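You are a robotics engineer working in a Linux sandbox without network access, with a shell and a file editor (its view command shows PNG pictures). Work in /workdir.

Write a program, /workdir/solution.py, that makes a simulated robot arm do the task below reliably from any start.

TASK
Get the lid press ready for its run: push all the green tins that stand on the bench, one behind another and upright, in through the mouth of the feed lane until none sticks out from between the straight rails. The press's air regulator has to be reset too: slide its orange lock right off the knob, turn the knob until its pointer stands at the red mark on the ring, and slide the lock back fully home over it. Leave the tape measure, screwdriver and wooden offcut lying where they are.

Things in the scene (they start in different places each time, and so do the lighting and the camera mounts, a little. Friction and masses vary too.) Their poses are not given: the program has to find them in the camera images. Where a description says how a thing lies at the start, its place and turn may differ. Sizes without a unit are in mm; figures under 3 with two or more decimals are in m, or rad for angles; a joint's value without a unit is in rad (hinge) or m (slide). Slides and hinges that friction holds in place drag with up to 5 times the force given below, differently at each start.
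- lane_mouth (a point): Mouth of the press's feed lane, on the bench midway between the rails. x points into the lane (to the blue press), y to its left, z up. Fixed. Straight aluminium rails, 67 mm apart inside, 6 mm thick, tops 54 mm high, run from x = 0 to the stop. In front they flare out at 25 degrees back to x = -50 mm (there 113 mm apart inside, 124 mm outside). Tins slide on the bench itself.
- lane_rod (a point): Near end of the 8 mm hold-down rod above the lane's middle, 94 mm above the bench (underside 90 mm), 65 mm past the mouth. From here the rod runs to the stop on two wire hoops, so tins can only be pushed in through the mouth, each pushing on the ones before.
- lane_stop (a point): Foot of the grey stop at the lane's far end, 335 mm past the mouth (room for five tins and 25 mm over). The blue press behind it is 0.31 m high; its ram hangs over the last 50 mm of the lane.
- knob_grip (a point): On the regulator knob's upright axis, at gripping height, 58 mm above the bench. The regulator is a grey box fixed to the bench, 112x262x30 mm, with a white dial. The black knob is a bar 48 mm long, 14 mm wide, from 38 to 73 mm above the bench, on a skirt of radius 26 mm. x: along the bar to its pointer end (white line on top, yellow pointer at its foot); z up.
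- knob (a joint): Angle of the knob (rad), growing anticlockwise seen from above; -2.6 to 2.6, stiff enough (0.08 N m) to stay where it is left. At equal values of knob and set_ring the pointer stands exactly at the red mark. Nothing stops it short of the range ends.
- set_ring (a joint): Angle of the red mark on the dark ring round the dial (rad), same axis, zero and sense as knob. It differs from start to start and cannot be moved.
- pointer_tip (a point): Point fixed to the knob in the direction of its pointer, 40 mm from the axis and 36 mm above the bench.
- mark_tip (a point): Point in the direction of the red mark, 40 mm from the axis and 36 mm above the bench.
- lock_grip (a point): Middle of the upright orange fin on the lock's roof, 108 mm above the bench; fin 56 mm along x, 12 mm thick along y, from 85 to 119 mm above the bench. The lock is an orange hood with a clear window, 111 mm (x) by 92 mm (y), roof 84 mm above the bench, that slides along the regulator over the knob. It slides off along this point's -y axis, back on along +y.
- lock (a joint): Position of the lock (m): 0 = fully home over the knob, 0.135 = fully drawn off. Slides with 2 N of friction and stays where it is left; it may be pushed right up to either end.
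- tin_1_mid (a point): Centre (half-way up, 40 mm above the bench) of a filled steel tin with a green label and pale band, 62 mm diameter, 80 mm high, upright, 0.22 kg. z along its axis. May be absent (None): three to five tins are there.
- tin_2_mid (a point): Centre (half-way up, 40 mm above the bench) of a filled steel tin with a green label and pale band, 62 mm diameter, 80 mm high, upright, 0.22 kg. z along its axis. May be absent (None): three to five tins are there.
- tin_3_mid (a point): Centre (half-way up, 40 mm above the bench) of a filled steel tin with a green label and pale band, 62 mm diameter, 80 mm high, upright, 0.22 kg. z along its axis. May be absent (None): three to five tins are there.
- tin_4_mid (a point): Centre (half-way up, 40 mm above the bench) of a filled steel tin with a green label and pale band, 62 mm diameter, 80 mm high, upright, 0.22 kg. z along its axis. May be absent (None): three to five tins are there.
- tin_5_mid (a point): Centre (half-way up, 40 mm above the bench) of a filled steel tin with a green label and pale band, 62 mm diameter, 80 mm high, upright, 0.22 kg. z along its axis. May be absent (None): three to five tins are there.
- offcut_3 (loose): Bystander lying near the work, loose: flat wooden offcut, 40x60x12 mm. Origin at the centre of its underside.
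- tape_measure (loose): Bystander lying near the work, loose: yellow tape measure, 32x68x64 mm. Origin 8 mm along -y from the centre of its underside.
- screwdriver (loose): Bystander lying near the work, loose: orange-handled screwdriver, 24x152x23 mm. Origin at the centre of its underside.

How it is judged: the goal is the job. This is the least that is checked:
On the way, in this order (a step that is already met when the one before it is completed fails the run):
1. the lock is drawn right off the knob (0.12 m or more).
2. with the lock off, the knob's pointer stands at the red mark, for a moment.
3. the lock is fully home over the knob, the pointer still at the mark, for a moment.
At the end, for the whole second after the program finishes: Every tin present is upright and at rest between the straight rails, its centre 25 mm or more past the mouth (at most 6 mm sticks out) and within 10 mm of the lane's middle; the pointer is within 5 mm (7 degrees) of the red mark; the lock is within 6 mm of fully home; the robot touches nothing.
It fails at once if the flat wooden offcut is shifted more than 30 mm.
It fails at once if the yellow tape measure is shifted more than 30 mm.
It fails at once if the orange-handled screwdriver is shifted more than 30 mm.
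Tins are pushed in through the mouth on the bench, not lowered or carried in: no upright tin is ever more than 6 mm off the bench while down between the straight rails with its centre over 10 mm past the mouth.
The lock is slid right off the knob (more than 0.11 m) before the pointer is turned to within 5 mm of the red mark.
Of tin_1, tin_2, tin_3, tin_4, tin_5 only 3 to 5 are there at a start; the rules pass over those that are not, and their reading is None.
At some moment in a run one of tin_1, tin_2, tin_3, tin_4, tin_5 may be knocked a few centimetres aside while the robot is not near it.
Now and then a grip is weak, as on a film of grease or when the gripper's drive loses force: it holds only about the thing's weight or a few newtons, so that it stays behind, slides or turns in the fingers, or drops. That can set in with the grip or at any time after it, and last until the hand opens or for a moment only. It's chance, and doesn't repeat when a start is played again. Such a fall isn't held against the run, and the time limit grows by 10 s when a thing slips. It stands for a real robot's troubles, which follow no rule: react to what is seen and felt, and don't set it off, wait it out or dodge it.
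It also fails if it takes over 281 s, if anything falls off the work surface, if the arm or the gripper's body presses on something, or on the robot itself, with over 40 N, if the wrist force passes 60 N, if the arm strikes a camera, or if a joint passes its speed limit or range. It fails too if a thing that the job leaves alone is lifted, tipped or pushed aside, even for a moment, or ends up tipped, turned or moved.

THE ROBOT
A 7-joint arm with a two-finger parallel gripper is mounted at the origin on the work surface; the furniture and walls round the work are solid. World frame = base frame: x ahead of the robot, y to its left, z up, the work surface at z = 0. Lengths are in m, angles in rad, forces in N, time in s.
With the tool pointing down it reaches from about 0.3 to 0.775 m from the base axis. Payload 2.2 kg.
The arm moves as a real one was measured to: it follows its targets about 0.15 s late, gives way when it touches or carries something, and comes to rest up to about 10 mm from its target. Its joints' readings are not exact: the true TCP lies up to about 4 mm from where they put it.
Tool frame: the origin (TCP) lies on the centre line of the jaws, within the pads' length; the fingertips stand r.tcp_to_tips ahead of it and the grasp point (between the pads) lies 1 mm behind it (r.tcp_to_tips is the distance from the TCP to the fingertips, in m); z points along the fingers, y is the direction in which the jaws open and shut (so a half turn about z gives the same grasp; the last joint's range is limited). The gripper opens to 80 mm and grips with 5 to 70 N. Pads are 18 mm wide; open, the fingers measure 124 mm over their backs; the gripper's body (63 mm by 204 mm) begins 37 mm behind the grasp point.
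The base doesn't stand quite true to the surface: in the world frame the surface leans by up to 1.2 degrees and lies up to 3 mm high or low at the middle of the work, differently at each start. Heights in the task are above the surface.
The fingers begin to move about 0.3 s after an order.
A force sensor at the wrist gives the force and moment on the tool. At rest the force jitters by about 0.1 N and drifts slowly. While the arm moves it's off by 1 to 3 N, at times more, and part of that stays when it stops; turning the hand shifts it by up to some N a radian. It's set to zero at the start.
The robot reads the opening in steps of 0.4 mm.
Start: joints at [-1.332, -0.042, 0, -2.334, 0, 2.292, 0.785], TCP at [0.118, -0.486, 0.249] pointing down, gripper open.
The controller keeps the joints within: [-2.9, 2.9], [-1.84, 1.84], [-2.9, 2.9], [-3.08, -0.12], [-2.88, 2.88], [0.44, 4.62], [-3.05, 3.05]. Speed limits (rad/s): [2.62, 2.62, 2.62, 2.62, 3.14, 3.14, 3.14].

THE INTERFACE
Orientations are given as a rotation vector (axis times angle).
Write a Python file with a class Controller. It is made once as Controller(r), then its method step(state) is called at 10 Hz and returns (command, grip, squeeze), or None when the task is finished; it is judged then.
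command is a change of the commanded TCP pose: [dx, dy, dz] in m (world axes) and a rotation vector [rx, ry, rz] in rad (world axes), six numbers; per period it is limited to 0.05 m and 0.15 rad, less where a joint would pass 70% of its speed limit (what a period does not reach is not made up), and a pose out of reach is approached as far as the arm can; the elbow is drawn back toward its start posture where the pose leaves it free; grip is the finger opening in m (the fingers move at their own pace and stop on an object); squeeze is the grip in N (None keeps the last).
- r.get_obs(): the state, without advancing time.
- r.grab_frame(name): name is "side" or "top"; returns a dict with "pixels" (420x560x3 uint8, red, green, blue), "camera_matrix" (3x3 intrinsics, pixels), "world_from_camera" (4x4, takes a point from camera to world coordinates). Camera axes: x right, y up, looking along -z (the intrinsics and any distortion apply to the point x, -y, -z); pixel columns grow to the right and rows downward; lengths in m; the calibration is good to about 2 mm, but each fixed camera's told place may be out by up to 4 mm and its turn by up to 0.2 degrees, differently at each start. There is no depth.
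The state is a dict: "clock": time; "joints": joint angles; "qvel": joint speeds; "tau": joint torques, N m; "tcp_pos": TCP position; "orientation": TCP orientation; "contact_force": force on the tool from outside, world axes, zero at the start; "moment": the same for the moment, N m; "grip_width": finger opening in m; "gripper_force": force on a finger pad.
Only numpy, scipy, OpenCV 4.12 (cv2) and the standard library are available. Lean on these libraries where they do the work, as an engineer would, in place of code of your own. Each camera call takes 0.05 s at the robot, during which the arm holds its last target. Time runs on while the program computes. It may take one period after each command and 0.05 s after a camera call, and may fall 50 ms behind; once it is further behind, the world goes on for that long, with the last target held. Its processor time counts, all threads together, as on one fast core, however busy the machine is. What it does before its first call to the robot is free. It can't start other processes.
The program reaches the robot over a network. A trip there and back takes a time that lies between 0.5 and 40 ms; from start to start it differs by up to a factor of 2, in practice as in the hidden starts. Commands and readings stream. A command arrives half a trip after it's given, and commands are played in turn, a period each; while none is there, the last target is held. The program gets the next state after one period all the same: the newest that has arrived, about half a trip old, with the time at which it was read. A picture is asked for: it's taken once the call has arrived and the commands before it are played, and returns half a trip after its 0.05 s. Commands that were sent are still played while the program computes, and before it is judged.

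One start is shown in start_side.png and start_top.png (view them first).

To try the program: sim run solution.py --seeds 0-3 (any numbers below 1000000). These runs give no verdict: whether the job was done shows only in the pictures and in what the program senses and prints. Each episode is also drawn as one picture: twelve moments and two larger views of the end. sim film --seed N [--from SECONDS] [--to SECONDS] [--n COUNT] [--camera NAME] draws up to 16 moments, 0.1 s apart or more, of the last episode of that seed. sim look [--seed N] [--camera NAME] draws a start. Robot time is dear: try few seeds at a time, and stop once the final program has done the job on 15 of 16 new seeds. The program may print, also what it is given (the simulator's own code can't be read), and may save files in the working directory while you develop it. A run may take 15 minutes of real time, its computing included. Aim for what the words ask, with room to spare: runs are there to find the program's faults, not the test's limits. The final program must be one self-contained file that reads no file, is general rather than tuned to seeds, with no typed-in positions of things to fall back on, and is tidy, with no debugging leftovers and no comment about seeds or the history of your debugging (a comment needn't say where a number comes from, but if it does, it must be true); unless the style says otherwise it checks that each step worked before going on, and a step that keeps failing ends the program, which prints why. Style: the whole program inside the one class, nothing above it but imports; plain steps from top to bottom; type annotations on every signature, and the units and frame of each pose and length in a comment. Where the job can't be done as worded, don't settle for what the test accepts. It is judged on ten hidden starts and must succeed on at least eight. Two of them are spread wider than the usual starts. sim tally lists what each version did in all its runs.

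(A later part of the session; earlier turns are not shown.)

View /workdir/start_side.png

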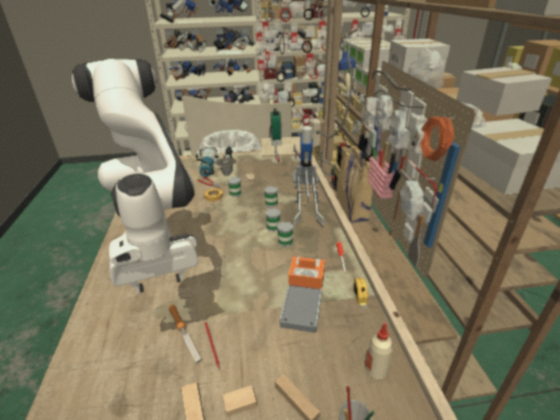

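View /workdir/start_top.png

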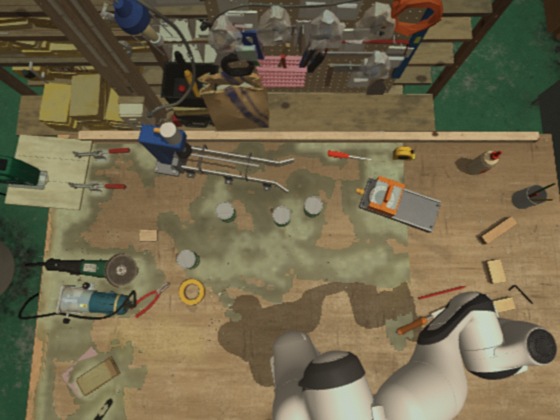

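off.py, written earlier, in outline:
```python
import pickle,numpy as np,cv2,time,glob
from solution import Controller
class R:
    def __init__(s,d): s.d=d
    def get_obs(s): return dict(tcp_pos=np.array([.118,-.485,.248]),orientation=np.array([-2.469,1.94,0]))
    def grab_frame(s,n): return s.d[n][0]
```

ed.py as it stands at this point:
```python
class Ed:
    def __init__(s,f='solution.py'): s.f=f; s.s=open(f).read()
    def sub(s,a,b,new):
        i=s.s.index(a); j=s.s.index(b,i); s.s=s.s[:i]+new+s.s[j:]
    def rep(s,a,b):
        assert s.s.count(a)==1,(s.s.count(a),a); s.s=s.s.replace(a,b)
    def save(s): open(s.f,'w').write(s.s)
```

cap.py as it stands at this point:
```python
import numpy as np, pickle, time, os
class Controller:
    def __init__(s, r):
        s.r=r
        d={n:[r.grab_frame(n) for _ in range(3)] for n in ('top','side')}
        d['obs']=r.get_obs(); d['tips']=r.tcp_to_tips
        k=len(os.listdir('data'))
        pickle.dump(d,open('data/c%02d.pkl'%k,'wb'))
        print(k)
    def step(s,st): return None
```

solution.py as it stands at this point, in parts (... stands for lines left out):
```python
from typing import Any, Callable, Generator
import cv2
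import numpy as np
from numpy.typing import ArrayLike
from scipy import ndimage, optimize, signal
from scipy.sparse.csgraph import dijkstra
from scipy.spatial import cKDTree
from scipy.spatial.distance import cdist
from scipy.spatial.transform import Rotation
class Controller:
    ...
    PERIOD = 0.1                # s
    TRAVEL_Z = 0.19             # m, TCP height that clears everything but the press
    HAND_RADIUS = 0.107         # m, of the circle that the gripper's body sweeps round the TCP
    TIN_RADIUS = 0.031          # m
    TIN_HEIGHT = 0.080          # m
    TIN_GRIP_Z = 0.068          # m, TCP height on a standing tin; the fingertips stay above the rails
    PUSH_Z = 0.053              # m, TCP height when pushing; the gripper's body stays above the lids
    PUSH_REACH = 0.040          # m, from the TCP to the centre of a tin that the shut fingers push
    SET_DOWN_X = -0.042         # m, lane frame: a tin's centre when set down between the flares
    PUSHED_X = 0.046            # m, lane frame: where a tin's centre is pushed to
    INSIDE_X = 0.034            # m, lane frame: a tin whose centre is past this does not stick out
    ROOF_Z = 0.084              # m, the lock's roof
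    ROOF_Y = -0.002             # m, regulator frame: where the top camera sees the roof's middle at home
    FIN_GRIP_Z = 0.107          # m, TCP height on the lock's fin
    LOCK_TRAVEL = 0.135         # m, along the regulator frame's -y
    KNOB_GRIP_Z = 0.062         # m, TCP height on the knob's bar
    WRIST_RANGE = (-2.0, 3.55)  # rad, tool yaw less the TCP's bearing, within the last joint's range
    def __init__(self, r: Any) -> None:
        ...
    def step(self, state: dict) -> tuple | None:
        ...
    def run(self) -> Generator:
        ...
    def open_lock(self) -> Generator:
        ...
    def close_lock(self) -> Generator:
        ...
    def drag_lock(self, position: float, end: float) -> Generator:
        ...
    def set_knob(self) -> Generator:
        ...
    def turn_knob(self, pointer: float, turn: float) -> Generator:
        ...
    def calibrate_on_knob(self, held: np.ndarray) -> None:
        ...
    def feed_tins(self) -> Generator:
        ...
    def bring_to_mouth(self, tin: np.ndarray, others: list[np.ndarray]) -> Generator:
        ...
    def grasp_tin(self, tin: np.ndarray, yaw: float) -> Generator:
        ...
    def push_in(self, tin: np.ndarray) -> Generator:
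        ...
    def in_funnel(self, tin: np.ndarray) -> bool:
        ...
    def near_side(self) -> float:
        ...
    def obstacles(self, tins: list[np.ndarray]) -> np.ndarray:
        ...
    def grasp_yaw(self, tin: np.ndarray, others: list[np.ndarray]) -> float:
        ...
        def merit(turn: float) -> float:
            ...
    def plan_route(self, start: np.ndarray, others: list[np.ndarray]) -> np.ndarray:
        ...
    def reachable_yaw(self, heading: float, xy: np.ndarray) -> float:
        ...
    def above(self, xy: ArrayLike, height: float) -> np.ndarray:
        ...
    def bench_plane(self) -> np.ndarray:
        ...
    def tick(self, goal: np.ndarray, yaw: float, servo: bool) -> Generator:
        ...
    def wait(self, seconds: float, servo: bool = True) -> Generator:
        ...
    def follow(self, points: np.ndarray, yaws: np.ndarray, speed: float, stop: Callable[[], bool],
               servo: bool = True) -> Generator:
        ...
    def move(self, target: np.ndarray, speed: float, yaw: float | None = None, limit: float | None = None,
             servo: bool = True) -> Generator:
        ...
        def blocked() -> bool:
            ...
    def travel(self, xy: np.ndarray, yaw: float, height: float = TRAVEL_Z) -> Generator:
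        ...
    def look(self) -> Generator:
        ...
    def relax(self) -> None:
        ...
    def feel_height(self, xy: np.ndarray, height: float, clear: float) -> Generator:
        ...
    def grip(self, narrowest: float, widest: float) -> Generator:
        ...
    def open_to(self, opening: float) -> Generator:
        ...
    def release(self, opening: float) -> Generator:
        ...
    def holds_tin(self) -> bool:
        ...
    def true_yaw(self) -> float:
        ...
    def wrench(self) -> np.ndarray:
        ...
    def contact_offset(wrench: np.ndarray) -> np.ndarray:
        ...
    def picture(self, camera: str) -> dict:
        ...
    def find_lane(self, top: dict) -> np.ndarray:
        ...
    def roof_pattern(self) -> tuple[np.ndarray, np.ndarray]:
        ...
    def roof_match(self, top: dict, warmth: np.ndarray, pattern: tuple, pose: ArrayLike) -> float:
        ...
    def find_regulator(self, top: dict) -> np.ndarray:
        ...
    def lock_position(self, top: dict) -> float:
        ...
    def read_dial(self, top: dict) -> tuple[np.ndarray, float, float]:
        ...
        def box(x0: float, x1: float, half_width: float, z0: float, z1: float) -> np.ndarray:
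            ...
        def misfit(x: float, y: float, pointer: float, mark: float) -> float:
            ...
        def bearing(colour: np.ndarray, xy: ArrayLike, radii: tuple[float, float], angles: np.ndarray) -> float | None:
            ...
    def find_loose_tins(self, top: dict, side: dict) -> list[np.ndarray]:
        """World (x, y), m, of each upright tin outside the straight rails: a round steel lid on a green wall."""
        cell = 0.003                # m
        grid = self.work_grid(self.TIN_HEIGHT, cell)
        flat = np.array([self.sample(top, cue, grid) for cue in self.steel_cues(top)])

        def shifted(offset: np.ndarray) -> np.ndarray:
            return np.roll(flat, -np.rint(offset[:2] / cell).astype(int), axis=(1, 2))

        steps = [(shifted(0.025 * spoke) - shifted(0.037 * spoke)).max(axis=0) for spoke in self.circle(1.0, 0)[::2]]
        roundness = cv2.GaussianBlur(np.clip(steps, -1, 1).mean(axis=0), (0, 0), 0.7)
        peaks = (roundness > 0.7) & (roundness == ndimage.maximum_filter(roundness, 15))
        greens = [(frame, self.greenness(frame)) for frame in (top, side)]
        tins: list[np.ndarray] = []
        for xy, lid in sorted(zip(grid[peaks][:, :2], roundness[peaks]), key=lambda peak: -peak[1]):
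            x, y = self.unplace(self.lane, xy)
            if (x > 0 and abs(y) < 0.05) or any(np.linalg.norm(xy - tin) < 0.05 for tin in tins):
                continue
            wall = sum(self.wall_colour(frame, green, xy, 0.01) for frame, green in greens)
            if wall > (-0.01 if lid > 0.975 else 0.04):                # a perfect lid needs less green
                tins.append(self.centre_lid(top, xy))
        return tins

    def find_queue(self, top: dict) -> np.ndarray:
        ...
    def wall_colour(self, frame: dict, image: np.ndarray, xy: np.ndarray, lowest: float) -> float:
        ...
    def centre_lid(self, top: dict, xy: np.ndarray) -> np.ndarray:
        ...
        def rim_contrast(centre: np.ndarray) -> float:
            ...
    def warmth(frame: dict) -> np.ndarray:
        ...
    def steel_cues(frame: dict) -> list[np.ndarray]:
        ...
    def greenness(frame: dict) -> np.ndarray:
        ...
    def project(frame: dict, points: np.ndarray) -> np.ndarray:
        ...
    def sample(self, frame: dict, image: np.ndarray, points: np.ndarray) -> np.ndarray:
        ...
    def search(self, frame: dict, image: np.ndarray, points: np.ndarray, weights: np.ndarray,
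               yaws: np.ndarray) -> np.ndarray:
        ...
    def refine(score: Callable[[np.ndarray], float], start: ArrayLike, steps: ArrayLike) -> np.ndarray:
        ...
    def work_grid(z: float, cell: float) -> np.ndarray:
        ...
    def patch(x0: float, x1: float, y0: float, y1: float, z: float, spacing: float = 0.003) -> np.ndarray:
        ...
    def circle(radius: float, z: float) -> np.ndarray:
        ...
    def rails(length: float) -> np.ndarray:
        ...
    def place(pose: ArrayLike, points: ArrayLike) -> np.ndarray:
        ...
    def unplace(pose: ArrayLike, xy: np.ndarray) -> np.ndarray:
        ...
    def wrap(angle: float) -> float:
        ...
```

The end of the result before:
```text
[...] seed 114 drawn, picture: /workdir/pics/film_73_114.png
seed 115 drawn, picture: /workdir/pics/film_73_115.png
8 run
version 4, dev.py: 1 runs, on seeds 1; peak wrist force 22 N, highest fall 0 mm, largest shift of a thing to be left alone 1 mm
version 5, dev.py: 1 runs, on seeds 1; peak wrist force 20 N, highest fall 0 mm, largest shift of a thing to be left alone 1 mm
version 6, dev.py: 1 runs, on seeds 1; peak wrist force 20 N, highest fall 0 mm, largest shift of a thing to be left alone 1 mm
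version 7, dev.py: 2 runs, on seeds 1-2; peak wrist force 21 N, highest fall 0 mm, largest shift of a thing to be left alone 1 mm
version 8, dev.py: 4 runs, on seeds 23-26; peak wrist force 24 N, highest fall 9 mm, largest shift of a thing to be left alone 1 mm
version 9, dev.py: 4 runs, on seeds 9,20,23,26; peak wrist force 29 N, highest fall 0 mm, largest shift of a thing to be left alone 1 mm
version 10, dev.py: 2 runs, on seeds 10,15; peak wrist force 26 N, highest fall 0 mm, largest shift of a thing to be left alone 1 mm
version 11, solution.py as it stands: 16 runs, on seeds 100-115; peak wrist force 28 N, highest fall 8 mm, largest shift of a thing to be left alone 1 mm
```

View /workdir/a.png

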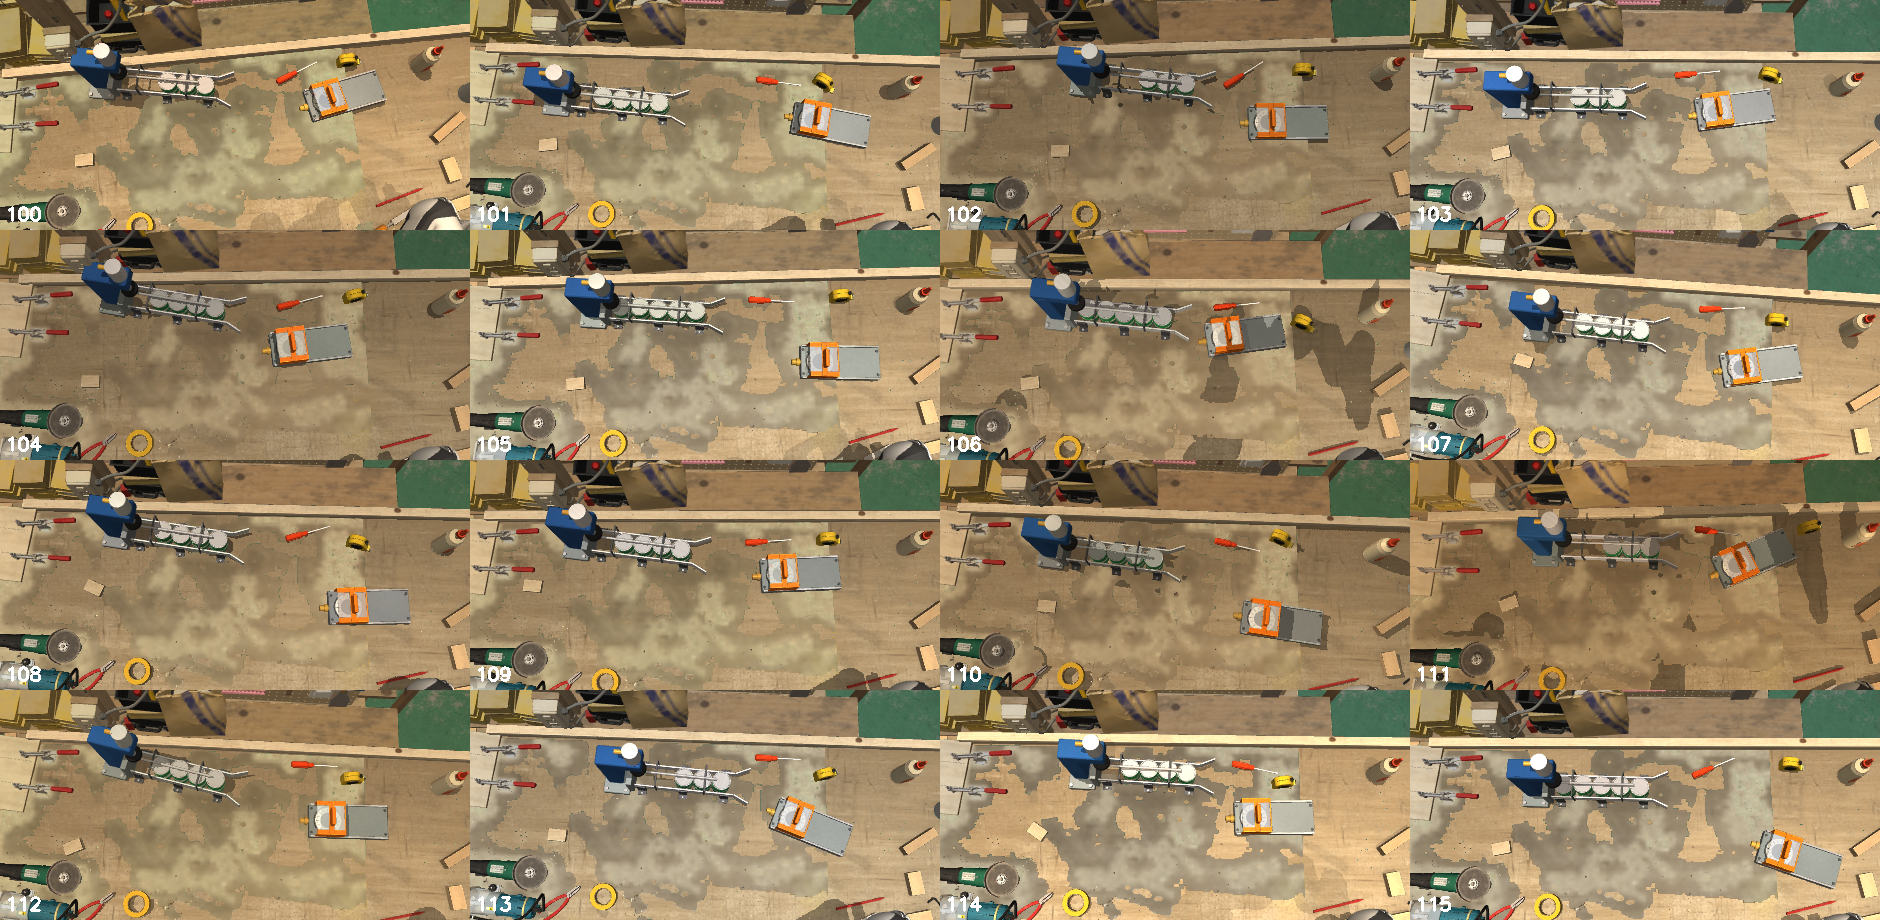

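```bash
cd /workdir; sim film --seed 109 --from 0 --to 176 --n 12 --camera top; sim run cap.py --seeds 109-109 | grep -A1 printed; ls data | tail -1; python3 - <<'E'
from off import *
c=mk(pickle.load(open(sorted(glob.glob('data/*'))[-1],'rb'))); t=c.picture('top'); T=c.find_loose_tins(t,c.picture('side')); print(T,[c.unplace(c.lane,x) for x in T],c.find_queue(t))
im=t['rgb'][...,::-1].astype(np.uint8).copy()
for x in T: cv2.circle(im,tuple(np.rint(c.project(t,np.r_[x,.08])).astype(int).tolist()),14,(0,0,255))
cv2.imwrite('a.png',cv2.resize(np.hstack([im,c.picture('side')['rgb'][...,::-1].astype(np.uint8)]),None,fx=1.7,fy=1.7))
E
```

View /workdir/a.png

```text
picture: /workdir/pics/part_2_109.png
  printed:
    40
c40.pkl
[array([0.496, 0.107]), array([ 0.554, -0.028]), array([0.433, 0.49 ]), array([0.503, 0.274])] [array([0.013, 0.137]), array([-0.114,  0.062]), array([0.384, 0.249]), array([0.179, 0.152])] []
```

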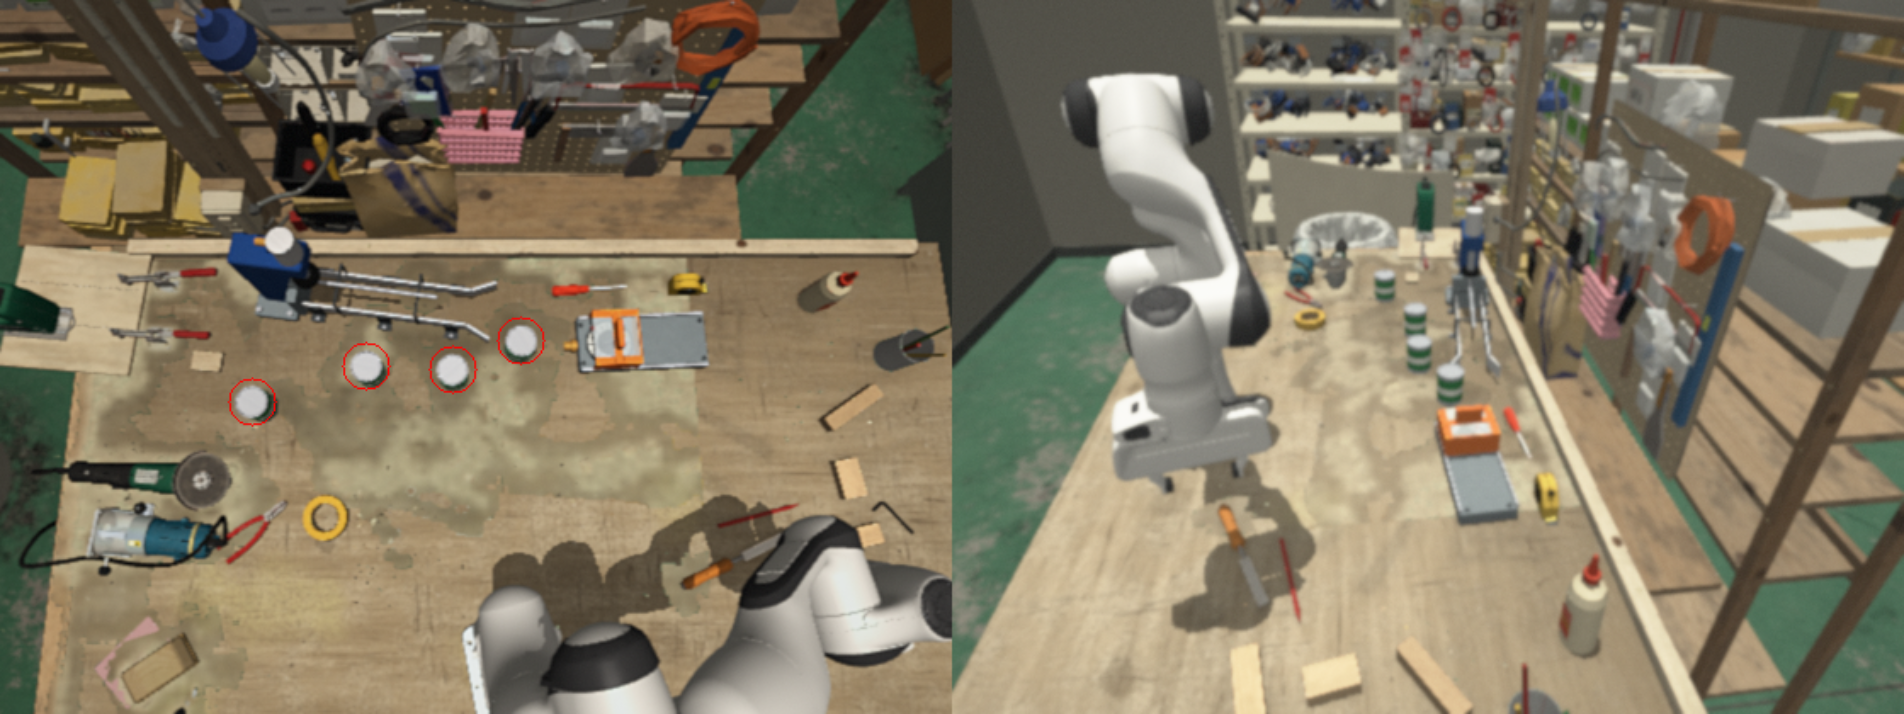

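```bash
cd /workdir; cat > ph.py <<'E'
from off import *
N=[3,5,4,4,4,3,4,3,3,4,3,3,4,3,4,3, 3,3,4,3,3,5,5,4,5,3,5,5,4,3,4,4,5,5,4,5,5,5,5,5,4]
rng=np.random.default_rng(0); bad=0; tot=0
for k,n in enumerate(N):
    d=pickle.load(open('data/c%02d.pkl'%k,'rb')); c=mk(d); t0=c.picture('top'); T0=c.find_loose_tins(t0,c.picture('side'))
    for j in range(40 if k==40 else 8):
        c.r.d={m:[d[m][j%3]] for m in('top','side')}; c.camera_shift=rng.uniform(-.006,.006,2); c.touches=[(.5,-.3,rng.uniform(-.008,.008))]
        t=c.picture('top'); c.lane[:2]+=c.camera_shift; T=c.find_loose_tins(t,c.picture('side')); q=c.find_queue(t); c.lane[:2]-=c.camera_shift; tot+=1
        if len(T)!=n or len(q):
            bad+=1; print(k,len(T),n,q,[(x,round(float(np.std(c.sample(t,c.steel_cues(t)[0],c.patch(-.015,.015,-.015,.015,.08)+(*x,0)))),2)) for x in T if min(np.linalg.norm(x-y) for y in T0)>.03])
print(bad,'of',tot)
E
OMP_NUM_THREADS=1 python3 ph.py
```

```text
3 5 4 [] [(array([0.315, 0.669]), 3.01)]
16 4 3 [] [(array([0.31, 0.67]), 3.16)]
23 5 4 [] [(array([0.296, 0.685]), 2.6)]
40 5 4 [] [(array([0.31 , 0.665]), 3.32)]
40 5 4 [] [(array([0.311, 0.667]), 3.28)]
40 5 4 [] [(array([0.311, 0.668]), 3.32)]
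40 5 4 [] [(array([0.303, 0.668]), 3.31)]
40 5 4 [] [(array([0.307, 0.662]), 3.32)]
40 5 4 [] [(array([0.305, 0.665]), 3.32)]
40 5 4 [] [(array([0.306, 0.667]), 3.28)]
40 5 4 [] [(array([0.305, 0.666]), 3.26)]
40 5 4 [] [(array([0.278, 0.669]), 3.15)]
40 5 4 [] [(array([0.313, 0.667]), 3.32)]
40 5 4 [] [(array([0.312, 0.667]), 3.26)]
40 5 4 [] [(array([0.313, 0.665]), 3.31)]
40 5 4 [] [(array([0.274, 0.667]), 3.12)]
16 of 360
```

```bash
cd /workdir; python3 - <<'E'
from ed import Ed
e=Ed()
e.rep("""        greens = [(frame, self.greenness(frame)) for frame in (top, side)]
""","""        top_green, side_green = self.greenness(top), self.greenness(side)
        lid_middle = self.patch(-0.015, 0.015, -0.015, 0.015, self.TIN_HEIGHT)     # m, round a tin's axis
""")
e.rep("""            wall = sum(self.wall_colour(frame, green, xy, 0.01) for frame, green in greens)
""","""            if np.percentile(self.sample(top, top_green, lid_middle + (*xy, 0)), 90) > 0.05:
                continue            # green on top: some other green thing
            wall = self.wall_colour(top, top_green, xy, 0.01) + self.wall_colour(side, side_green, xy, 0.01)
""")
e.save()
from off import *
v=[];g=[]
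for k in range(41):
    c=mk(pickle.load(open('data/c%02d.pkl'%k,'rb'))); t=c.picture('top'); G=c.greenness(t); f=lambda x:np.percentile(c.sample(t,G,c.patch(-.015,.015,-.015,.015,.08)+(*x,0)),90)
    v+=[f(x) for x in c.find_loose_tins(t,c.picture('side'))]; g.append(min(f(x) for x in((.305,.667),(.298,.672))))
print('real',np.sort(v)[-5:],'grinder',np.sort(g)[:5])
E
OMP_NUM_THREADS=1 python3 ph.py
```

```text
real [0.007 0.008 0.008 0.009 0.012] grinder [0.085 0.092 0.098 0.102 0.106]
0 of 360
```

```bash
cd /workdir; sim run solution.py --seeds 200-215 | grep -v drawn; sim tally | tail -2; python3 - <<'E'
import cv2,glob,numpy as np
o=[]
for s in range(200,216):
    im=cv2.imread(glob.glob('pics/film_*_%d.png'%s)[0]); t=im[675+105:675+335,70:540].copy(); cv2.putText(t,str(s),(5,220),0,.6,(255,255,255),2); o.append(t)
cv2.imwrite('a.png',np.vstack([np.hstack(o[i:i+4]) for i in range(0,16,4)]))
E
```

View /workdir/a.png

```text
seed 200: ran (182.62 s, 1.35 s of it while the program computed)
  peaks (forces smoothed over 0.04 s; joint_speed as a share of its limit): {'wrist_N': 25.52, 'joint_speed': 0.4}
  printed:
    Knob set to within 1.6 degrees of the mark.
    Lock home to within 0.0 mm.
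    All 5 tins are in, the last one's centre 42 mm past the mouth.
    Done at 181 s.
seed 201: ran (186.1 s, 1.14 s of it while the program computed)
  peaks (forces smoothed over 0.04 s; joint_speed as a share of its limit): {'wrist_N': 25.21, 'joint_speed': 0.31}
  printed:
    Knob set to within 1.1 degrees of the mark.
    Lock home to within 0.0 mm.
    All 5 tins are in, the last one's centre 43 mm past the mouth.
    Done at 185 s.
seed 202: ran (170.14 s, 1.15 s of it while the program computed)
  peaks (forces smoothed over 0.04 s; joint_speed as a share of its limit): {'wrist_N': 24.35, 'joint_speed': 0.37}
  printed:
    Knob set to within 1.9 degrees of the mark.
    Lock home to within 1.0 mm.
    The tin slipped out of the fingers.
    All 4 tins are in, the last one's centre 42 mm past the mouth.
    Done at 169 s.
seed 203: ran (181.49 s, 1.15 s of it while the program computed)
  peaks (forces smoothed over 0.04 s; joint_speed as a share of its limit): {'wrist_N': 28.24, 'joint_speed': 0.31}
  printed:
    Knob set to within 1.7 degrees of the mark.
    Lock home to within 1.0 mm.
    All 5 tins are in, the last one's centre 46 mm past the mouth.
    Done at 180 s.
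seed 204: ran (157.73 s, 1.21 s of it while the program computed)
  peaks (forces smoothed over 0.04 s; joint_speed as a share of its limit): {'wrist_N': 25.47, 'joint_speed': 0.3}
  printed:
    Knob set to within 1.1 degrees of the mark.
    Lock home to within 0.5 mm.
    All 4 tins are in, the last one's centre 41 mm past the mouth.
    Done at 156 s.
seed 205: ran (188.1 s, 1.37 s of it while the program computed)
  peaks (forces smoothed over 0.04 s; joint_speed as a share of its limit): {'wrist_N': 27.16, 'joint_speed': 0.32}
  printed:
    Knob set to within 1.1 degrees of the mark.
    Lock home to within 0.5 mm.
    All 5 tins are in, the last one's centre 42 mm past the mouth.
    Done at 187 s.
seed 206: ran (158.36 s, 0.99 s of it while the program computed)
  peaks (forces smoothed over 0.04 s; joint_speed as a share of its limit): {'wrist_N': 27.58, 'joint_speed': 0.36}
  printed:
    Knob set to within 0.8 degrees of the mark.
    Lock home to within 1.0 mm.
    All 4 tins are in, the last one's centre 41 mm past the mouth.
    Done at 157 s.
seed 207: ran (225.97 s, 1.11 s of it while the program computed)
  peaks (forces smoothed over 0.04 s; joint_speed as a share of its limit): {'wrist_N': 25.54, 'joint_speed': 0.36}
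  printed:
    Knob set to within 0.8 degrees of the mark.
    Lock home to within 0.5 mm.
    The tin slipped out of the fingers.
    The tin slipped out of the fingers.
    All 5 tins are in, the last one's centre 42 mm past the mouth.
    Done at 225 s.
seed 208: ran (128.02 s, 1.09 s of it while the program computed)
  peaks (forces smoothed over 0.04 s; joint_speed as a share of its limit): {'wrist_N': 26.39, 'joint_speed': 0.44}
  printed:
    Knob set to within 0.1 degrees of the mark.
    Lock home to within 0.0 mm.
    All 3 tins are in, the last one's centre 41 mm past the mouth.
    Done at 127 s.
seed 209: ran (130.88 s, 1.56 s of it while the program computed)
  peaks (forces smoothed over 0.04 s; joint_speed as a share of its limit): {'wrist_N': 27.33, 'joint_speed': 0.35}
  printed:
    Knob set to within 2.2 degrees of the mark.
    Lock home to within 0.5 mm.
    All 3 tins are in, the last one's centre 40 mm past the mouth.
    Done at 129 s.
seed 210: ran (186.75 s, 1.23 s of it while the program computed)
  peaks (forces smoothed over 0.04 s; joint_speed as a share of its limit): {'wrist_N': 26.22, 'joint_speed': 0.31}
  printed:
    Knob set to within 0.5 degrees of the mark.
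    Lock home to within 1.0 mm.
    All 5 tins are in, the last one's centre 41 mm past the mouth.
    Done at 185 s.
seed 211: ran (159.68 s, 1.48 s of it while the program computed)
  peaks (forces smoothed over 0.04 s; joint_speed as a share of its limit): {'wrist_N': 27.08, 'joint_speed': 0.41}
  printed:
    Knob set to within 2.2 degrees of the mark.
    Lock home to within 1.0 mm.
    All 4 tins are in, the last one's centre 41 mm past the mouth.
    Done at 158 s.
seed 212: ran (157.92 s, 1.12 s of it while the program computed)
  peaks (forces smoothed over 0.04 s; joint_speed as a share of its limit): {'wrist_N': 27.09, 'joint_speed': 0.32}
  printed:
    Knob set to within 1.6 degrees of the mark.
    Lock home to within 1.0 mm.
    All 4 tins are in, the last one's centre 41 mm past the mouth.
    Done at 156 s.
seed 213: ran (155.73 s, 1.52 s of it while the program computed)
  peaks (forces smoothed over 0.04 s; joint_speed as a share of its limit): {'wrist_N': 27.27, 'joint_speed': 0.46}
  printed:
    Knob set to within 0.4 degrees of the mark.
    Lock home to within 0.0 mm.
    All 4 tins are in, the last one's centre 43 mm past the mouth.
    Done at 154 s.
seed 214: ran (185.7 s, 1.11 s of it while the program computed)
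  peaks (forces smoothed over 0.04 s; joint_speed as a share of its limit): {'wrist_N': 24.32, 'joint_speed': 0.36}
  printed:
    Knob set to within 1.4 degrees of the mark.
    Lock home to within 1.5 mm.
    All 5 tins are in, the last one's centre 42 mm past the mouth.
    Done at 184 s.
seed 215: ran (126.32 s, 1.41 s of it while the program computed)
  peaks (forces smoothed over 0.04 s; joint_speed as a share of its limit): {'wrist_N': 27.41, 'joint_speed': 0.38}
  printed:
    Knob set to within 1.6 degrees of the mark.
    Lock home to within 0.5 mm.
    All 3 tins are in, the last one's centre 42 mm past the mouth.
    Done at 125 s.
16 run
version 11, solution.py: 16 runs, on seeds 100-115; peak wrist force 28 N, highest fall 8 mm, largest shift of a thing to be left alone 1 mm
version 12, solution.py as it stands: 16 runs, on seeds 200-215; peak wrist force 28 N, highest fall 8 mm, largest shift of a thing to be left alone 1 mm
```

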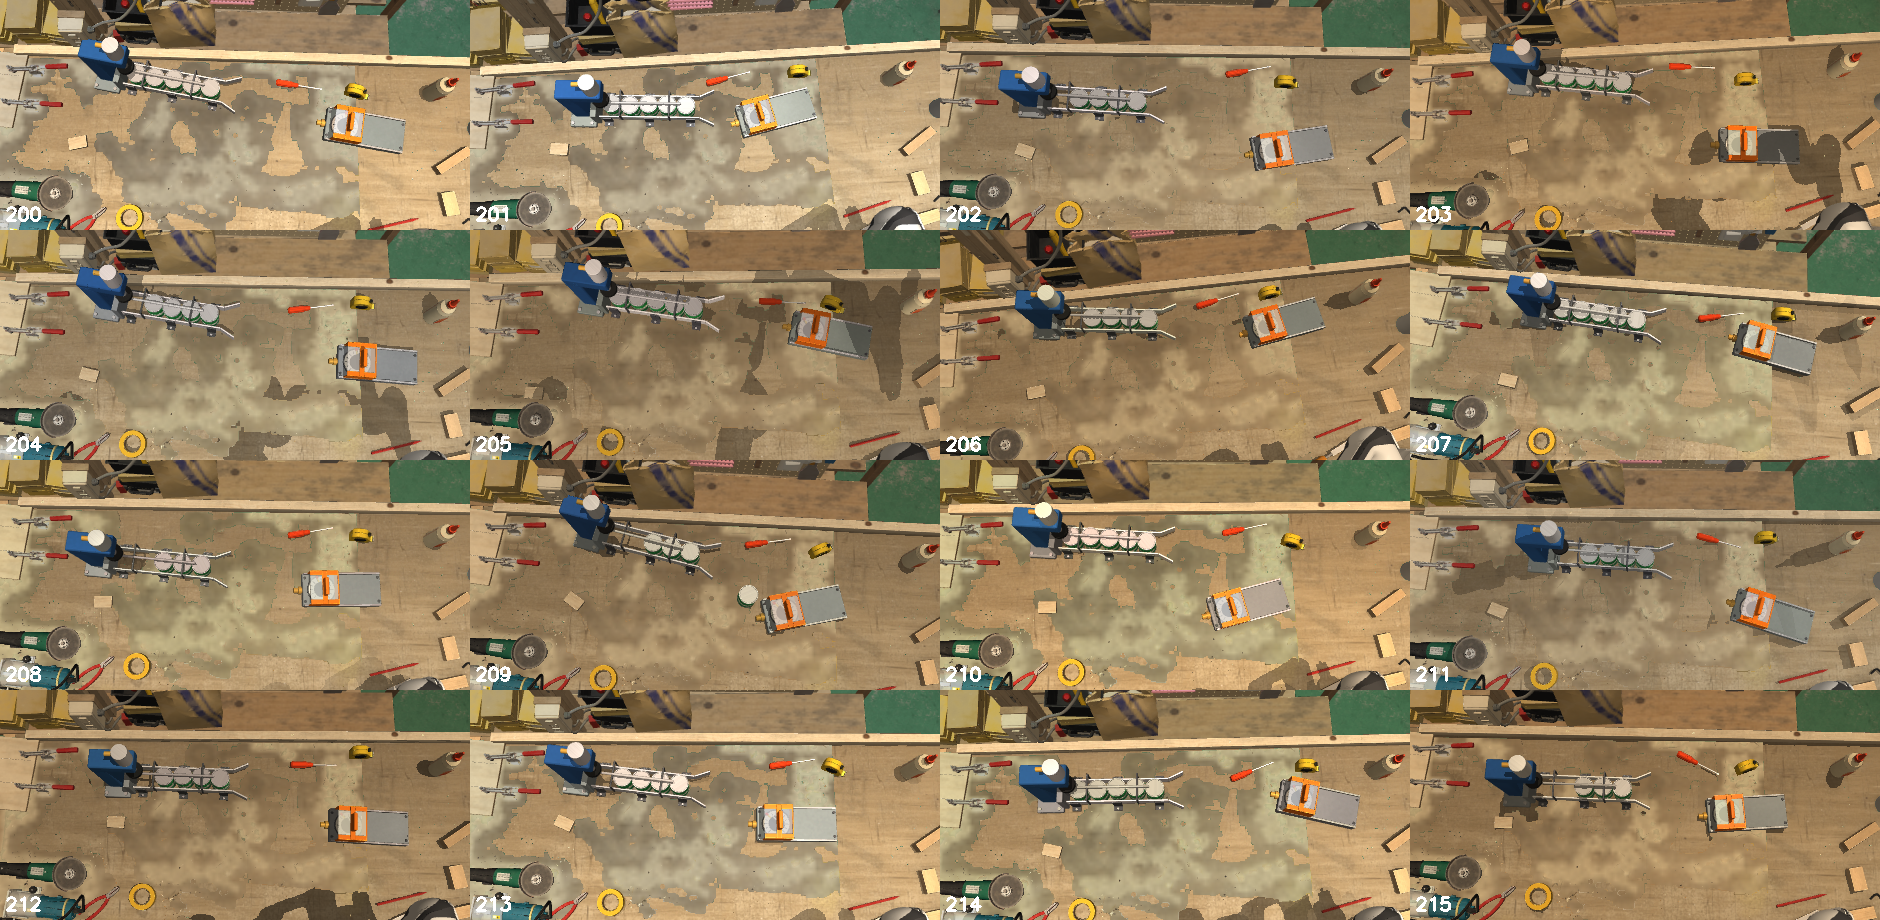

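```bash
cd /workdir; sim run cap.py --seeds 209-209 >/dev/null; python3 - <<'E'
from off import *
c=mk(pickle.load(open('data/c41.pkl','rb'))); t,s=c.picture('top'),c.picture('side'); T=c.find_loose_tins(t,s); print(len(T))
o=c.wall_colour
def w(f,i,xy,l):
    v=o(f,i,xy,l)
    if np.linalg.norm(xy-c.regulator[:2])<.17: print(xy,'top' if f is t else 'side',round(v,3))
    return v
c.wall_colour=w; c.find_loose_tins(t,s)
from ed import Ed
e=Ed()
e.rep("""            if (x > 0 and abs(y) < 0.05) or any(np.linalg.norm(xy - tin) < 0.05 for tin in tins):
                continue
""","""            if (x > 0 and y * self.near_side() < 0.05) or any(np.linalg.norm(xy - tin) < 0.05 for tin in tins):
                continue            # in or behind the lane, where the press's round cap shows, or found already
""")
e.rep("""            wall = self.wall_colour(top, top_green, xy, 0.01) + self.wall_colour(side, side_green, xy, 0.01)
            if wall > (-0.01 if lid > 0.975 else 0.04):                # a perfect lid needs less green
""","""            from_side = max(self.wall_colour(side, side_green, xy, 0.01), 0)       # the lock may hide this view
            wall = self.wall_colour(top, top_green, xy, 0.01) + from_side
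            if wall > (-0.02 if lid > 0.975 else 0.04):                # a perfect lid needs less green
""")
e.save()
e=Ed('ph.py'); e.rep("5,5,5,5,5,4]","5,5,5,5,5,4,4]"); e.rep("40 if k==40 else 8","40 if k>=40 else 12")
e.rep("T=c.find_loose_tins(t,c.picture('side')); q=","s=c.picture('side')\n        if j%4==3: s['rgb'][:]=(200,90,40)\n        T=c.find_loose_tins(t,s); q="); e.save()
E
OMP_NUM_THREADS=1 python3 ph.py
```

```text
3
[ 0.494 -0.055] top 0.023
[ 0.494 -0.055] side -0.073
0 of 560
```

```bash
cd /workdir; grep -n "from_side" solution.py; awk 'length>120' solution.py; sim run solution.py --seeds 209-209 | grep -v drawn; sim run solution.py --seeds 300-315 | grep -v drawn; sim tally | tail -2; python3 - <<'E'
import cv2,glob,os,numpy as np
o=[]
for s in list(range(300,316))+[209]:
    im=cv2.imread(max(glob.glob('pics/film_*_%d.png'%s),key=os.path.getmtime)); t=im[675+105:675+365,70:540].copy(); cv2.putText(t,str(s),(5,250),0,.6,(255,255,255),2); o.append(t)
o+=[o[0]*0]*3
cv2.imwrite('a.png',np.vstack([np.hstack(o[i:i+4]) for i in range(0,20,4)]))
E
```

View /workdir/a.png

```text
660:            from_side = max(self.wall_colour(side, side_green, xy, 0.01), 0)       # the lock may hide this view
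661:            wall = self.wall_colour(top, top_green, xy, 0.01) + from_side
seed 209: ran (157.13 s, 0.97 s of it while the program computed)
  peaks (forces smoothed over 0.04 s; joint_speed as a share of its limit): {'wrist_N': 27.34, 'joint_speed': 0.34}
  printed:
    Knob set to within 2.1 degrees of the mark.
    Lock home to within 0.5 mm.
    All 4 tins are in, the last one's centre 41 mm past the mouth.
    Done at 156 s.
1 run
seed 300: ran (129.53 s, 1.25 s of it while the program computed)
  peaks (forces smoothed over 0.04 s; joint_speed as a share of its limit): {'wrist_N': 28.61, 'joint_speed': 0.29}
  printed:
    Knob set to within 2.6 degrees of the mark.
    Lock home to within 0.5 mm.
    All 3 tins are in, the last one's centre 42 mm past the mouth.
    Done at 128 s.
seed 301: ran (134.32 s, 1.04 s of it while the program computed)
  peaks (forces smoothed over 0.04 s; joint_speed as a share of its limit): {'wrist_N': 26.2, 'joint_speed': 0.43}
  printed:
    Knob set to within 0.8 degrees of the mark.
    Lock home to within 2.0 mm.
    All 3 tins are in, the last one's centre 42 mm past the mouth.
    Done at 133 s.
seed 302: ran (151.64 s, 1.11 s of it while the program computed)
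  peaks (forces smoothed over 0.04 s; joint_speed as a share of its limit): {'wrist_N': 27.89, 'joint_speed': 0.35}
  printed:
    Knob set to within 0.3 degrees of the mark.
    Lock home to within 0.5 mm.
    The tin slipped out of the fingers.
    The tin slipped out of the fingers.
    All 3 tins are in, the last one's centre 41 mm past the mouth.
    Done at 150 s.
seed 303: ran (190.73 s, 1.41 s of it while the program computed)
  peaks (forces smoothed over 0.04 s; joint_speed as a share of its limit): {'wrist_N': 28.93, 'joint_speed': 0.32}
  printed:
    Knob set to within 1.4 degrees of the mark.
    Lock home to within 0.0 mm.
    All 5 tins are in, the last one's centre 43 mm past the mouth.
    Done at 189 s.
seed 304: ran (129.29 s, 1.36 s of it while the program computed)
  peaks (forces smoothed over 0.04 s; joint_speed as a share of its limit): {'wrist_N': 26.12, 'joint_speed': 0.5}
  printed:
    Knob set to within 0.3 degrees of the mark.
    Lock home to within 0.5 mm.
    All 3 tins are in, the last one's centre 46 mm past the mouth.
    Done at 128 s.
seed 305: ran (186.74 s, 1.16 s of it while the program computed)
  peaks (forces smoothed over 0.04 s; joint_speed as a share of its limit): {'wrist_N': 23.54, 'joint_speed': 0.34}
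  printed:
    Knob set to within 0.6 degrees of the mark.
    Lock home to within 0.5 mm.
    All 5 tins are in, the last one's centre 43 mm past the mouth.
    Done at 185 s.
seed 306: ran (160.69 s, 1.59 s of it while the program computed)
  peaks (forces smoothed over 0.04 s; joint_speed as a share of its limit): {'wrist_N': 25.84, 'joint_speed': 0.34}
  printed:
    Knob set to within 1.0 degrees of the mark.
    Lock home to within 0.5 mm.
    All 4 tins are in, the last one's centre 43 mm past the mouth.
    Done at 159 s.
seed 307: ran (192.4 s, 1.43 s of it while the program computed)
  peaks (forces smoothed over 0.04 s; joint_speed as a share of its limit): {'wrist_N': 25.3, 'joint_speed': 0.42}
  printed:
    Knob set to within 0.1 degrees of the mark.
    Lock home to within 0.5 mm.
    All 5 tins are in, the last one's centre 45 mm past the mouth.
    Done at 191 s.
seed 308: ran (188.78 s, 1.37 s of it while the program computed)
  peaks (forces smoothed over 0.04 s; joint_speed as a share of its limit): {'wrist_N': 24.38, 'joint_speed': 0.34}
  printed:
    Knob set to within 0.1 degrees of the mark.
    Lock home to within 0.0 mm.
    All 5 tins are in, the last one's centre 42 mm past the mouth.
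    Done at 187 s.
seed 309: ran (145.75 s, 1.34 s of it while the program computed)
  peaks (forces smoothed over 0.04 s; joint_speed as a share of its limit): {'wrist_N': 26.1, 'joint_speed': 0.43}
  printed:
    Knob set to within 0.4 degrees of the mark.
    Lock home to within 0.5 mm.
    The tin slipped out of the fingers.
    All 3 tins are in, the last one's centre 42 mm past the mouth.
    Done at 144 s.
seed 310: ran (185.96 s, 1.23 s of it while the program computed)
  peaks (forces smoothed over 0.04 s; joint_speed as a share of its limit): {'wrist_N': 26.29, 'joint_speed': 0.42}
  printed:
    Knob set to within 2.4 degrees of the mark.
    Lock home to within 0.0 mm.
    All 5 tins are in, the last one's centre 44 mm past the mouth.
    Done at 185 s.
seed 311: ran (129.17 s, 1.56 s of it while the program computed)
  peaks (forces smoothed over 0.04 s; joint_speed as a share of its limit): {'wrist_N': 25.93, 'joint_speed': 0.51}
  printed:
    Knob set to within 1.6 degrees of the mark.
    Lock home to within 0.0 mm.
    All 3 tins are in, the last one's centre 44 mm past the mouth.
    Done at 128 s.
seed 312: ran (143.77 s, 1.23 s of it while the program computed)
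  peaks (forces smoothed over 0.04 s; joint_speed as a share of its limit): {'wrist_N': 29.99, 'joint_speed': 0.4}
  printed:
    Knob set to within 2.2 degrees of the mark.
    Lock home to within 0.0 mm.
    The tin slipped out of the fingers.
    All 3 tins are in, the last one's centre 42 mm past the mouth.
    Done at 142 s.
seed 313: ran (170.62 s, 1.59 s of it while the program computed)
  peaks (forces smoothed over 0.04 s; joint_speed as a share of its limit): {'wrist_N': 25.48, 'joint_speed': 0.3}
  printed:
    Knob set to within 1.3 degrees of the mark.
    Lock home to within 1.0 mm.
    The tin slipped out of the fingers.
    All 4 tins are in, the last one's centre 46 mm past the mouth.
    Done at 169 s.
seed 314: ran (201.16 s, 1.23 s of it while the program computed)
  peaks (forces smoothed over 0.04 s; joint_speed as a share of its limit): {'wrist_N': 26.37, 'joint_speed': 0.46}
  printed:
    Knob set to within 0.2 degrees of the mark.
    Lock home to within 1.0 mm.
    The tin slipped out of the fingers.
    Stopped at 200 s: only 4 of 5 tins are in the lane; the rest cannot be found upright or fed
seed 315: ran (156.76 s, 1.04 s of it while the program computed)
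  peaks (forces smoothed over 0.04 s; joint_speed as a share of its limit): {'wrist_N': 27.32, 'joint_speed': 0.35}
  printed:
    Knob set to within 0.2 degrees of the mark.
    Lock home to within 1.0 mm.
    All 4 tins are in, the last one's centre 42 mm past the mouth.
    Done at 155 s.
16 run
version 12, solution.py: 16 runs, on seeds 200-215; peak wrist force 28 N, highest fall 8 mm, largest shift of a thing to be left alone 1 mm
version 13, solution.py as it stands: 17 runs, on seeds 209,300-315; peak wrist force 30 N, highest fall 0 mm, largest shift of a thing to be left alone 1 mm
```

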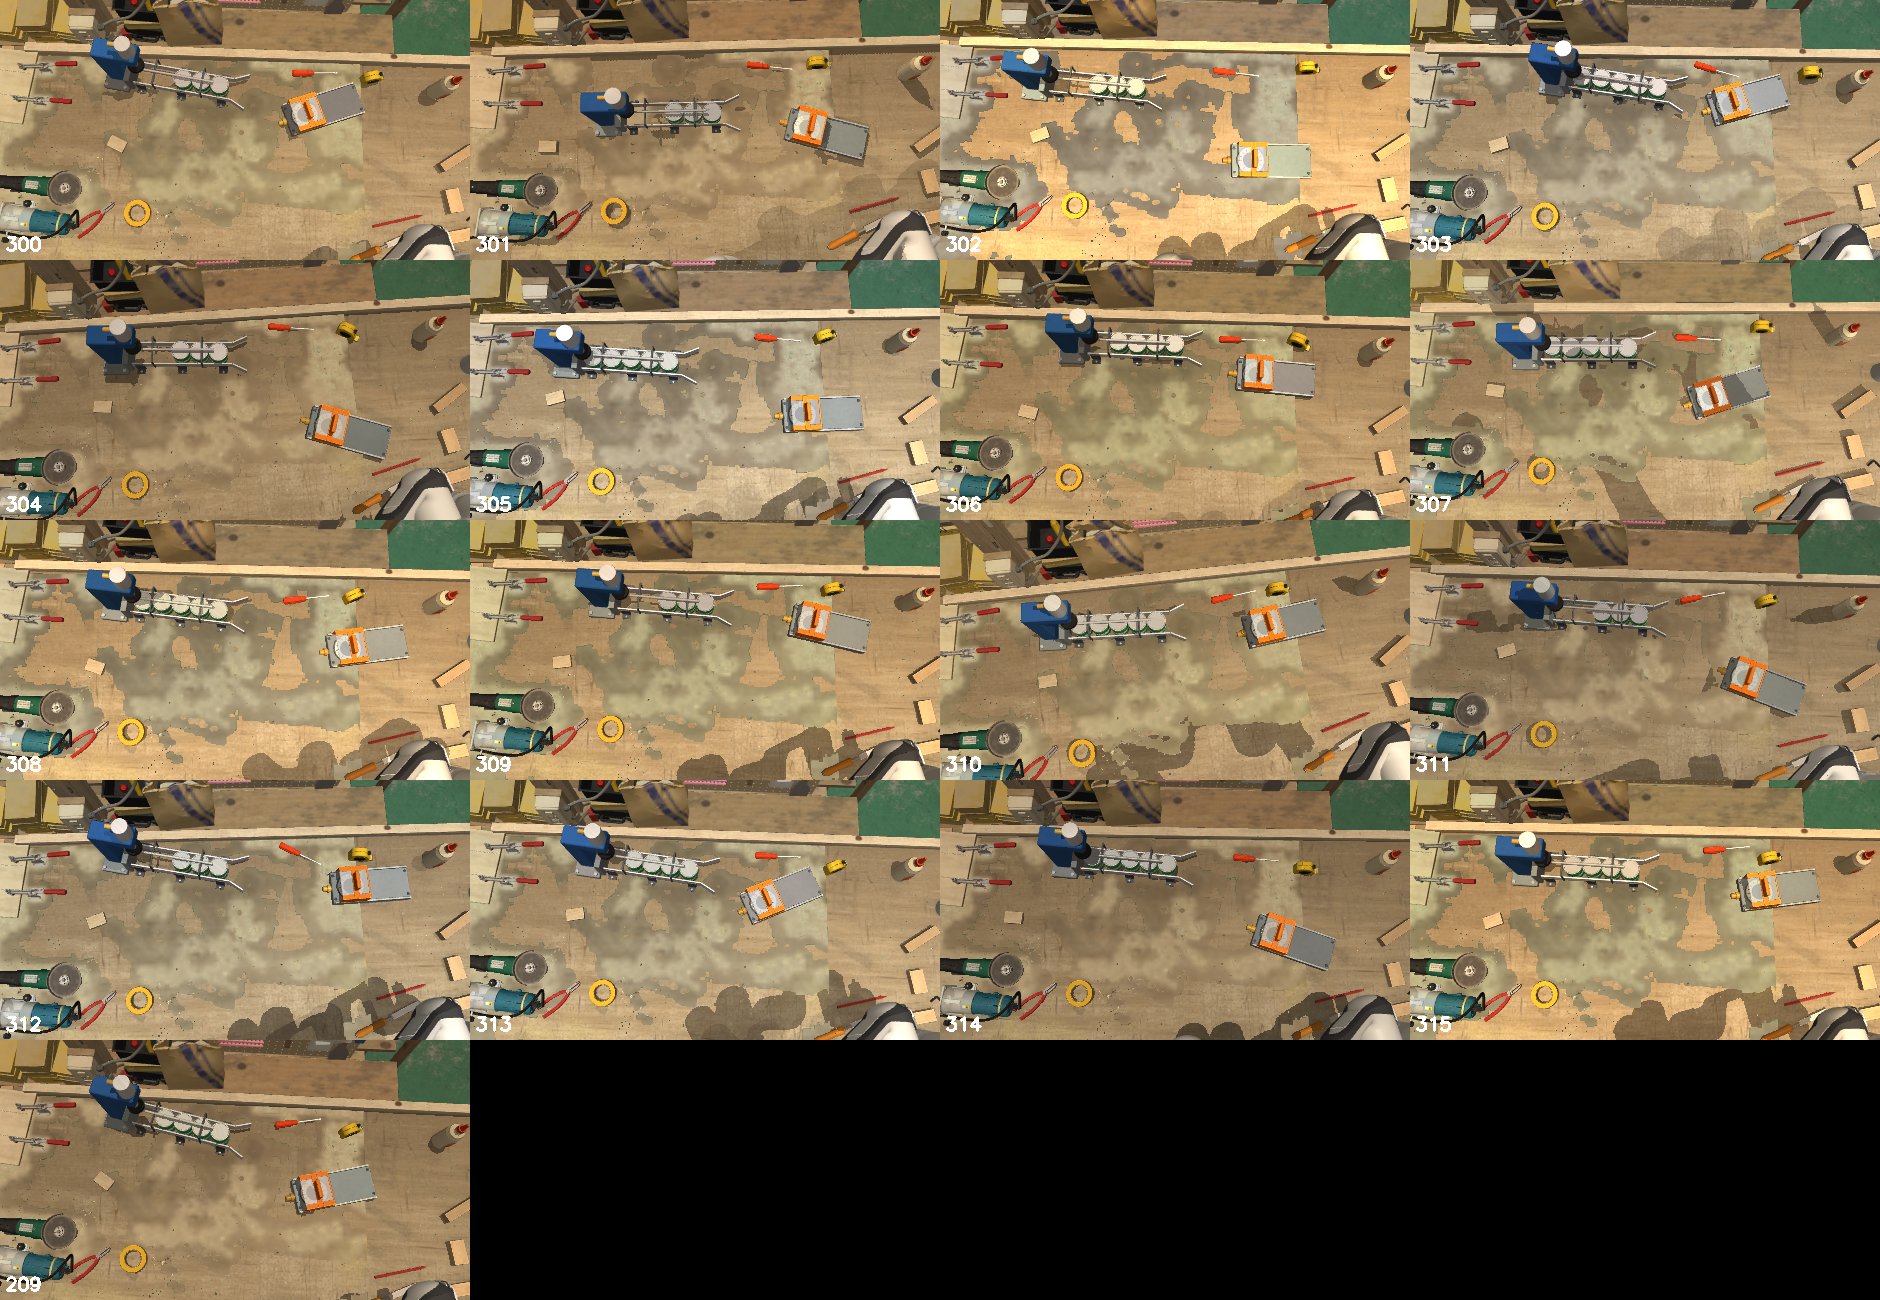

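```bash
cd /workdir; sim look --seed 314 --camera top; python3 - <<'E'
import cv2,glob,os,numpy as np
im=cv2.imread(max(glob.glob('pics/film_*_314.png'),key=os.path.getmtime)); st=cv2.imread(max(glob.glob('pics/look_*.png'),key=os.path.getmtime))
a=cv2.resize(im[675+135:675+235,150:350],(1000,500),interpolation=cv2.INTER_CUBIC); a=(255*(a/255.)**.7).astype(np.uint8)
cv2.imwrite('a.png',np.hstack([cv2.resize(st,(667,500)),a]))
E
```

View /workdir/a.png

```text
picture: /workdir/pics/look_5.png
```

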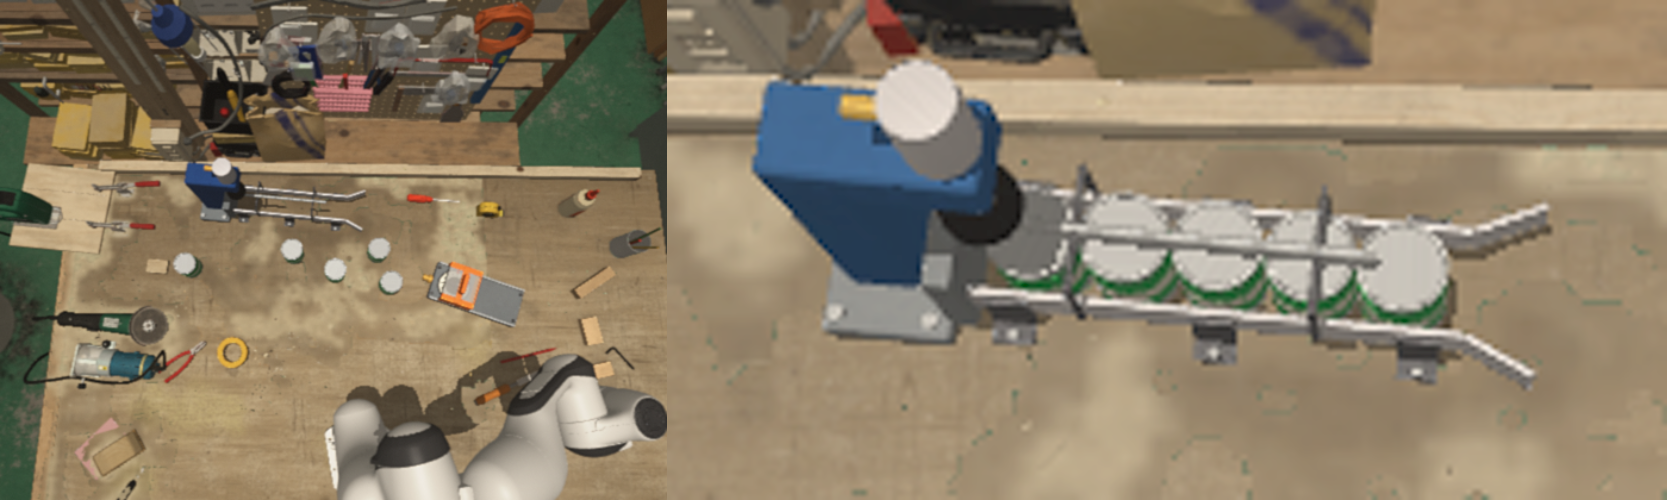

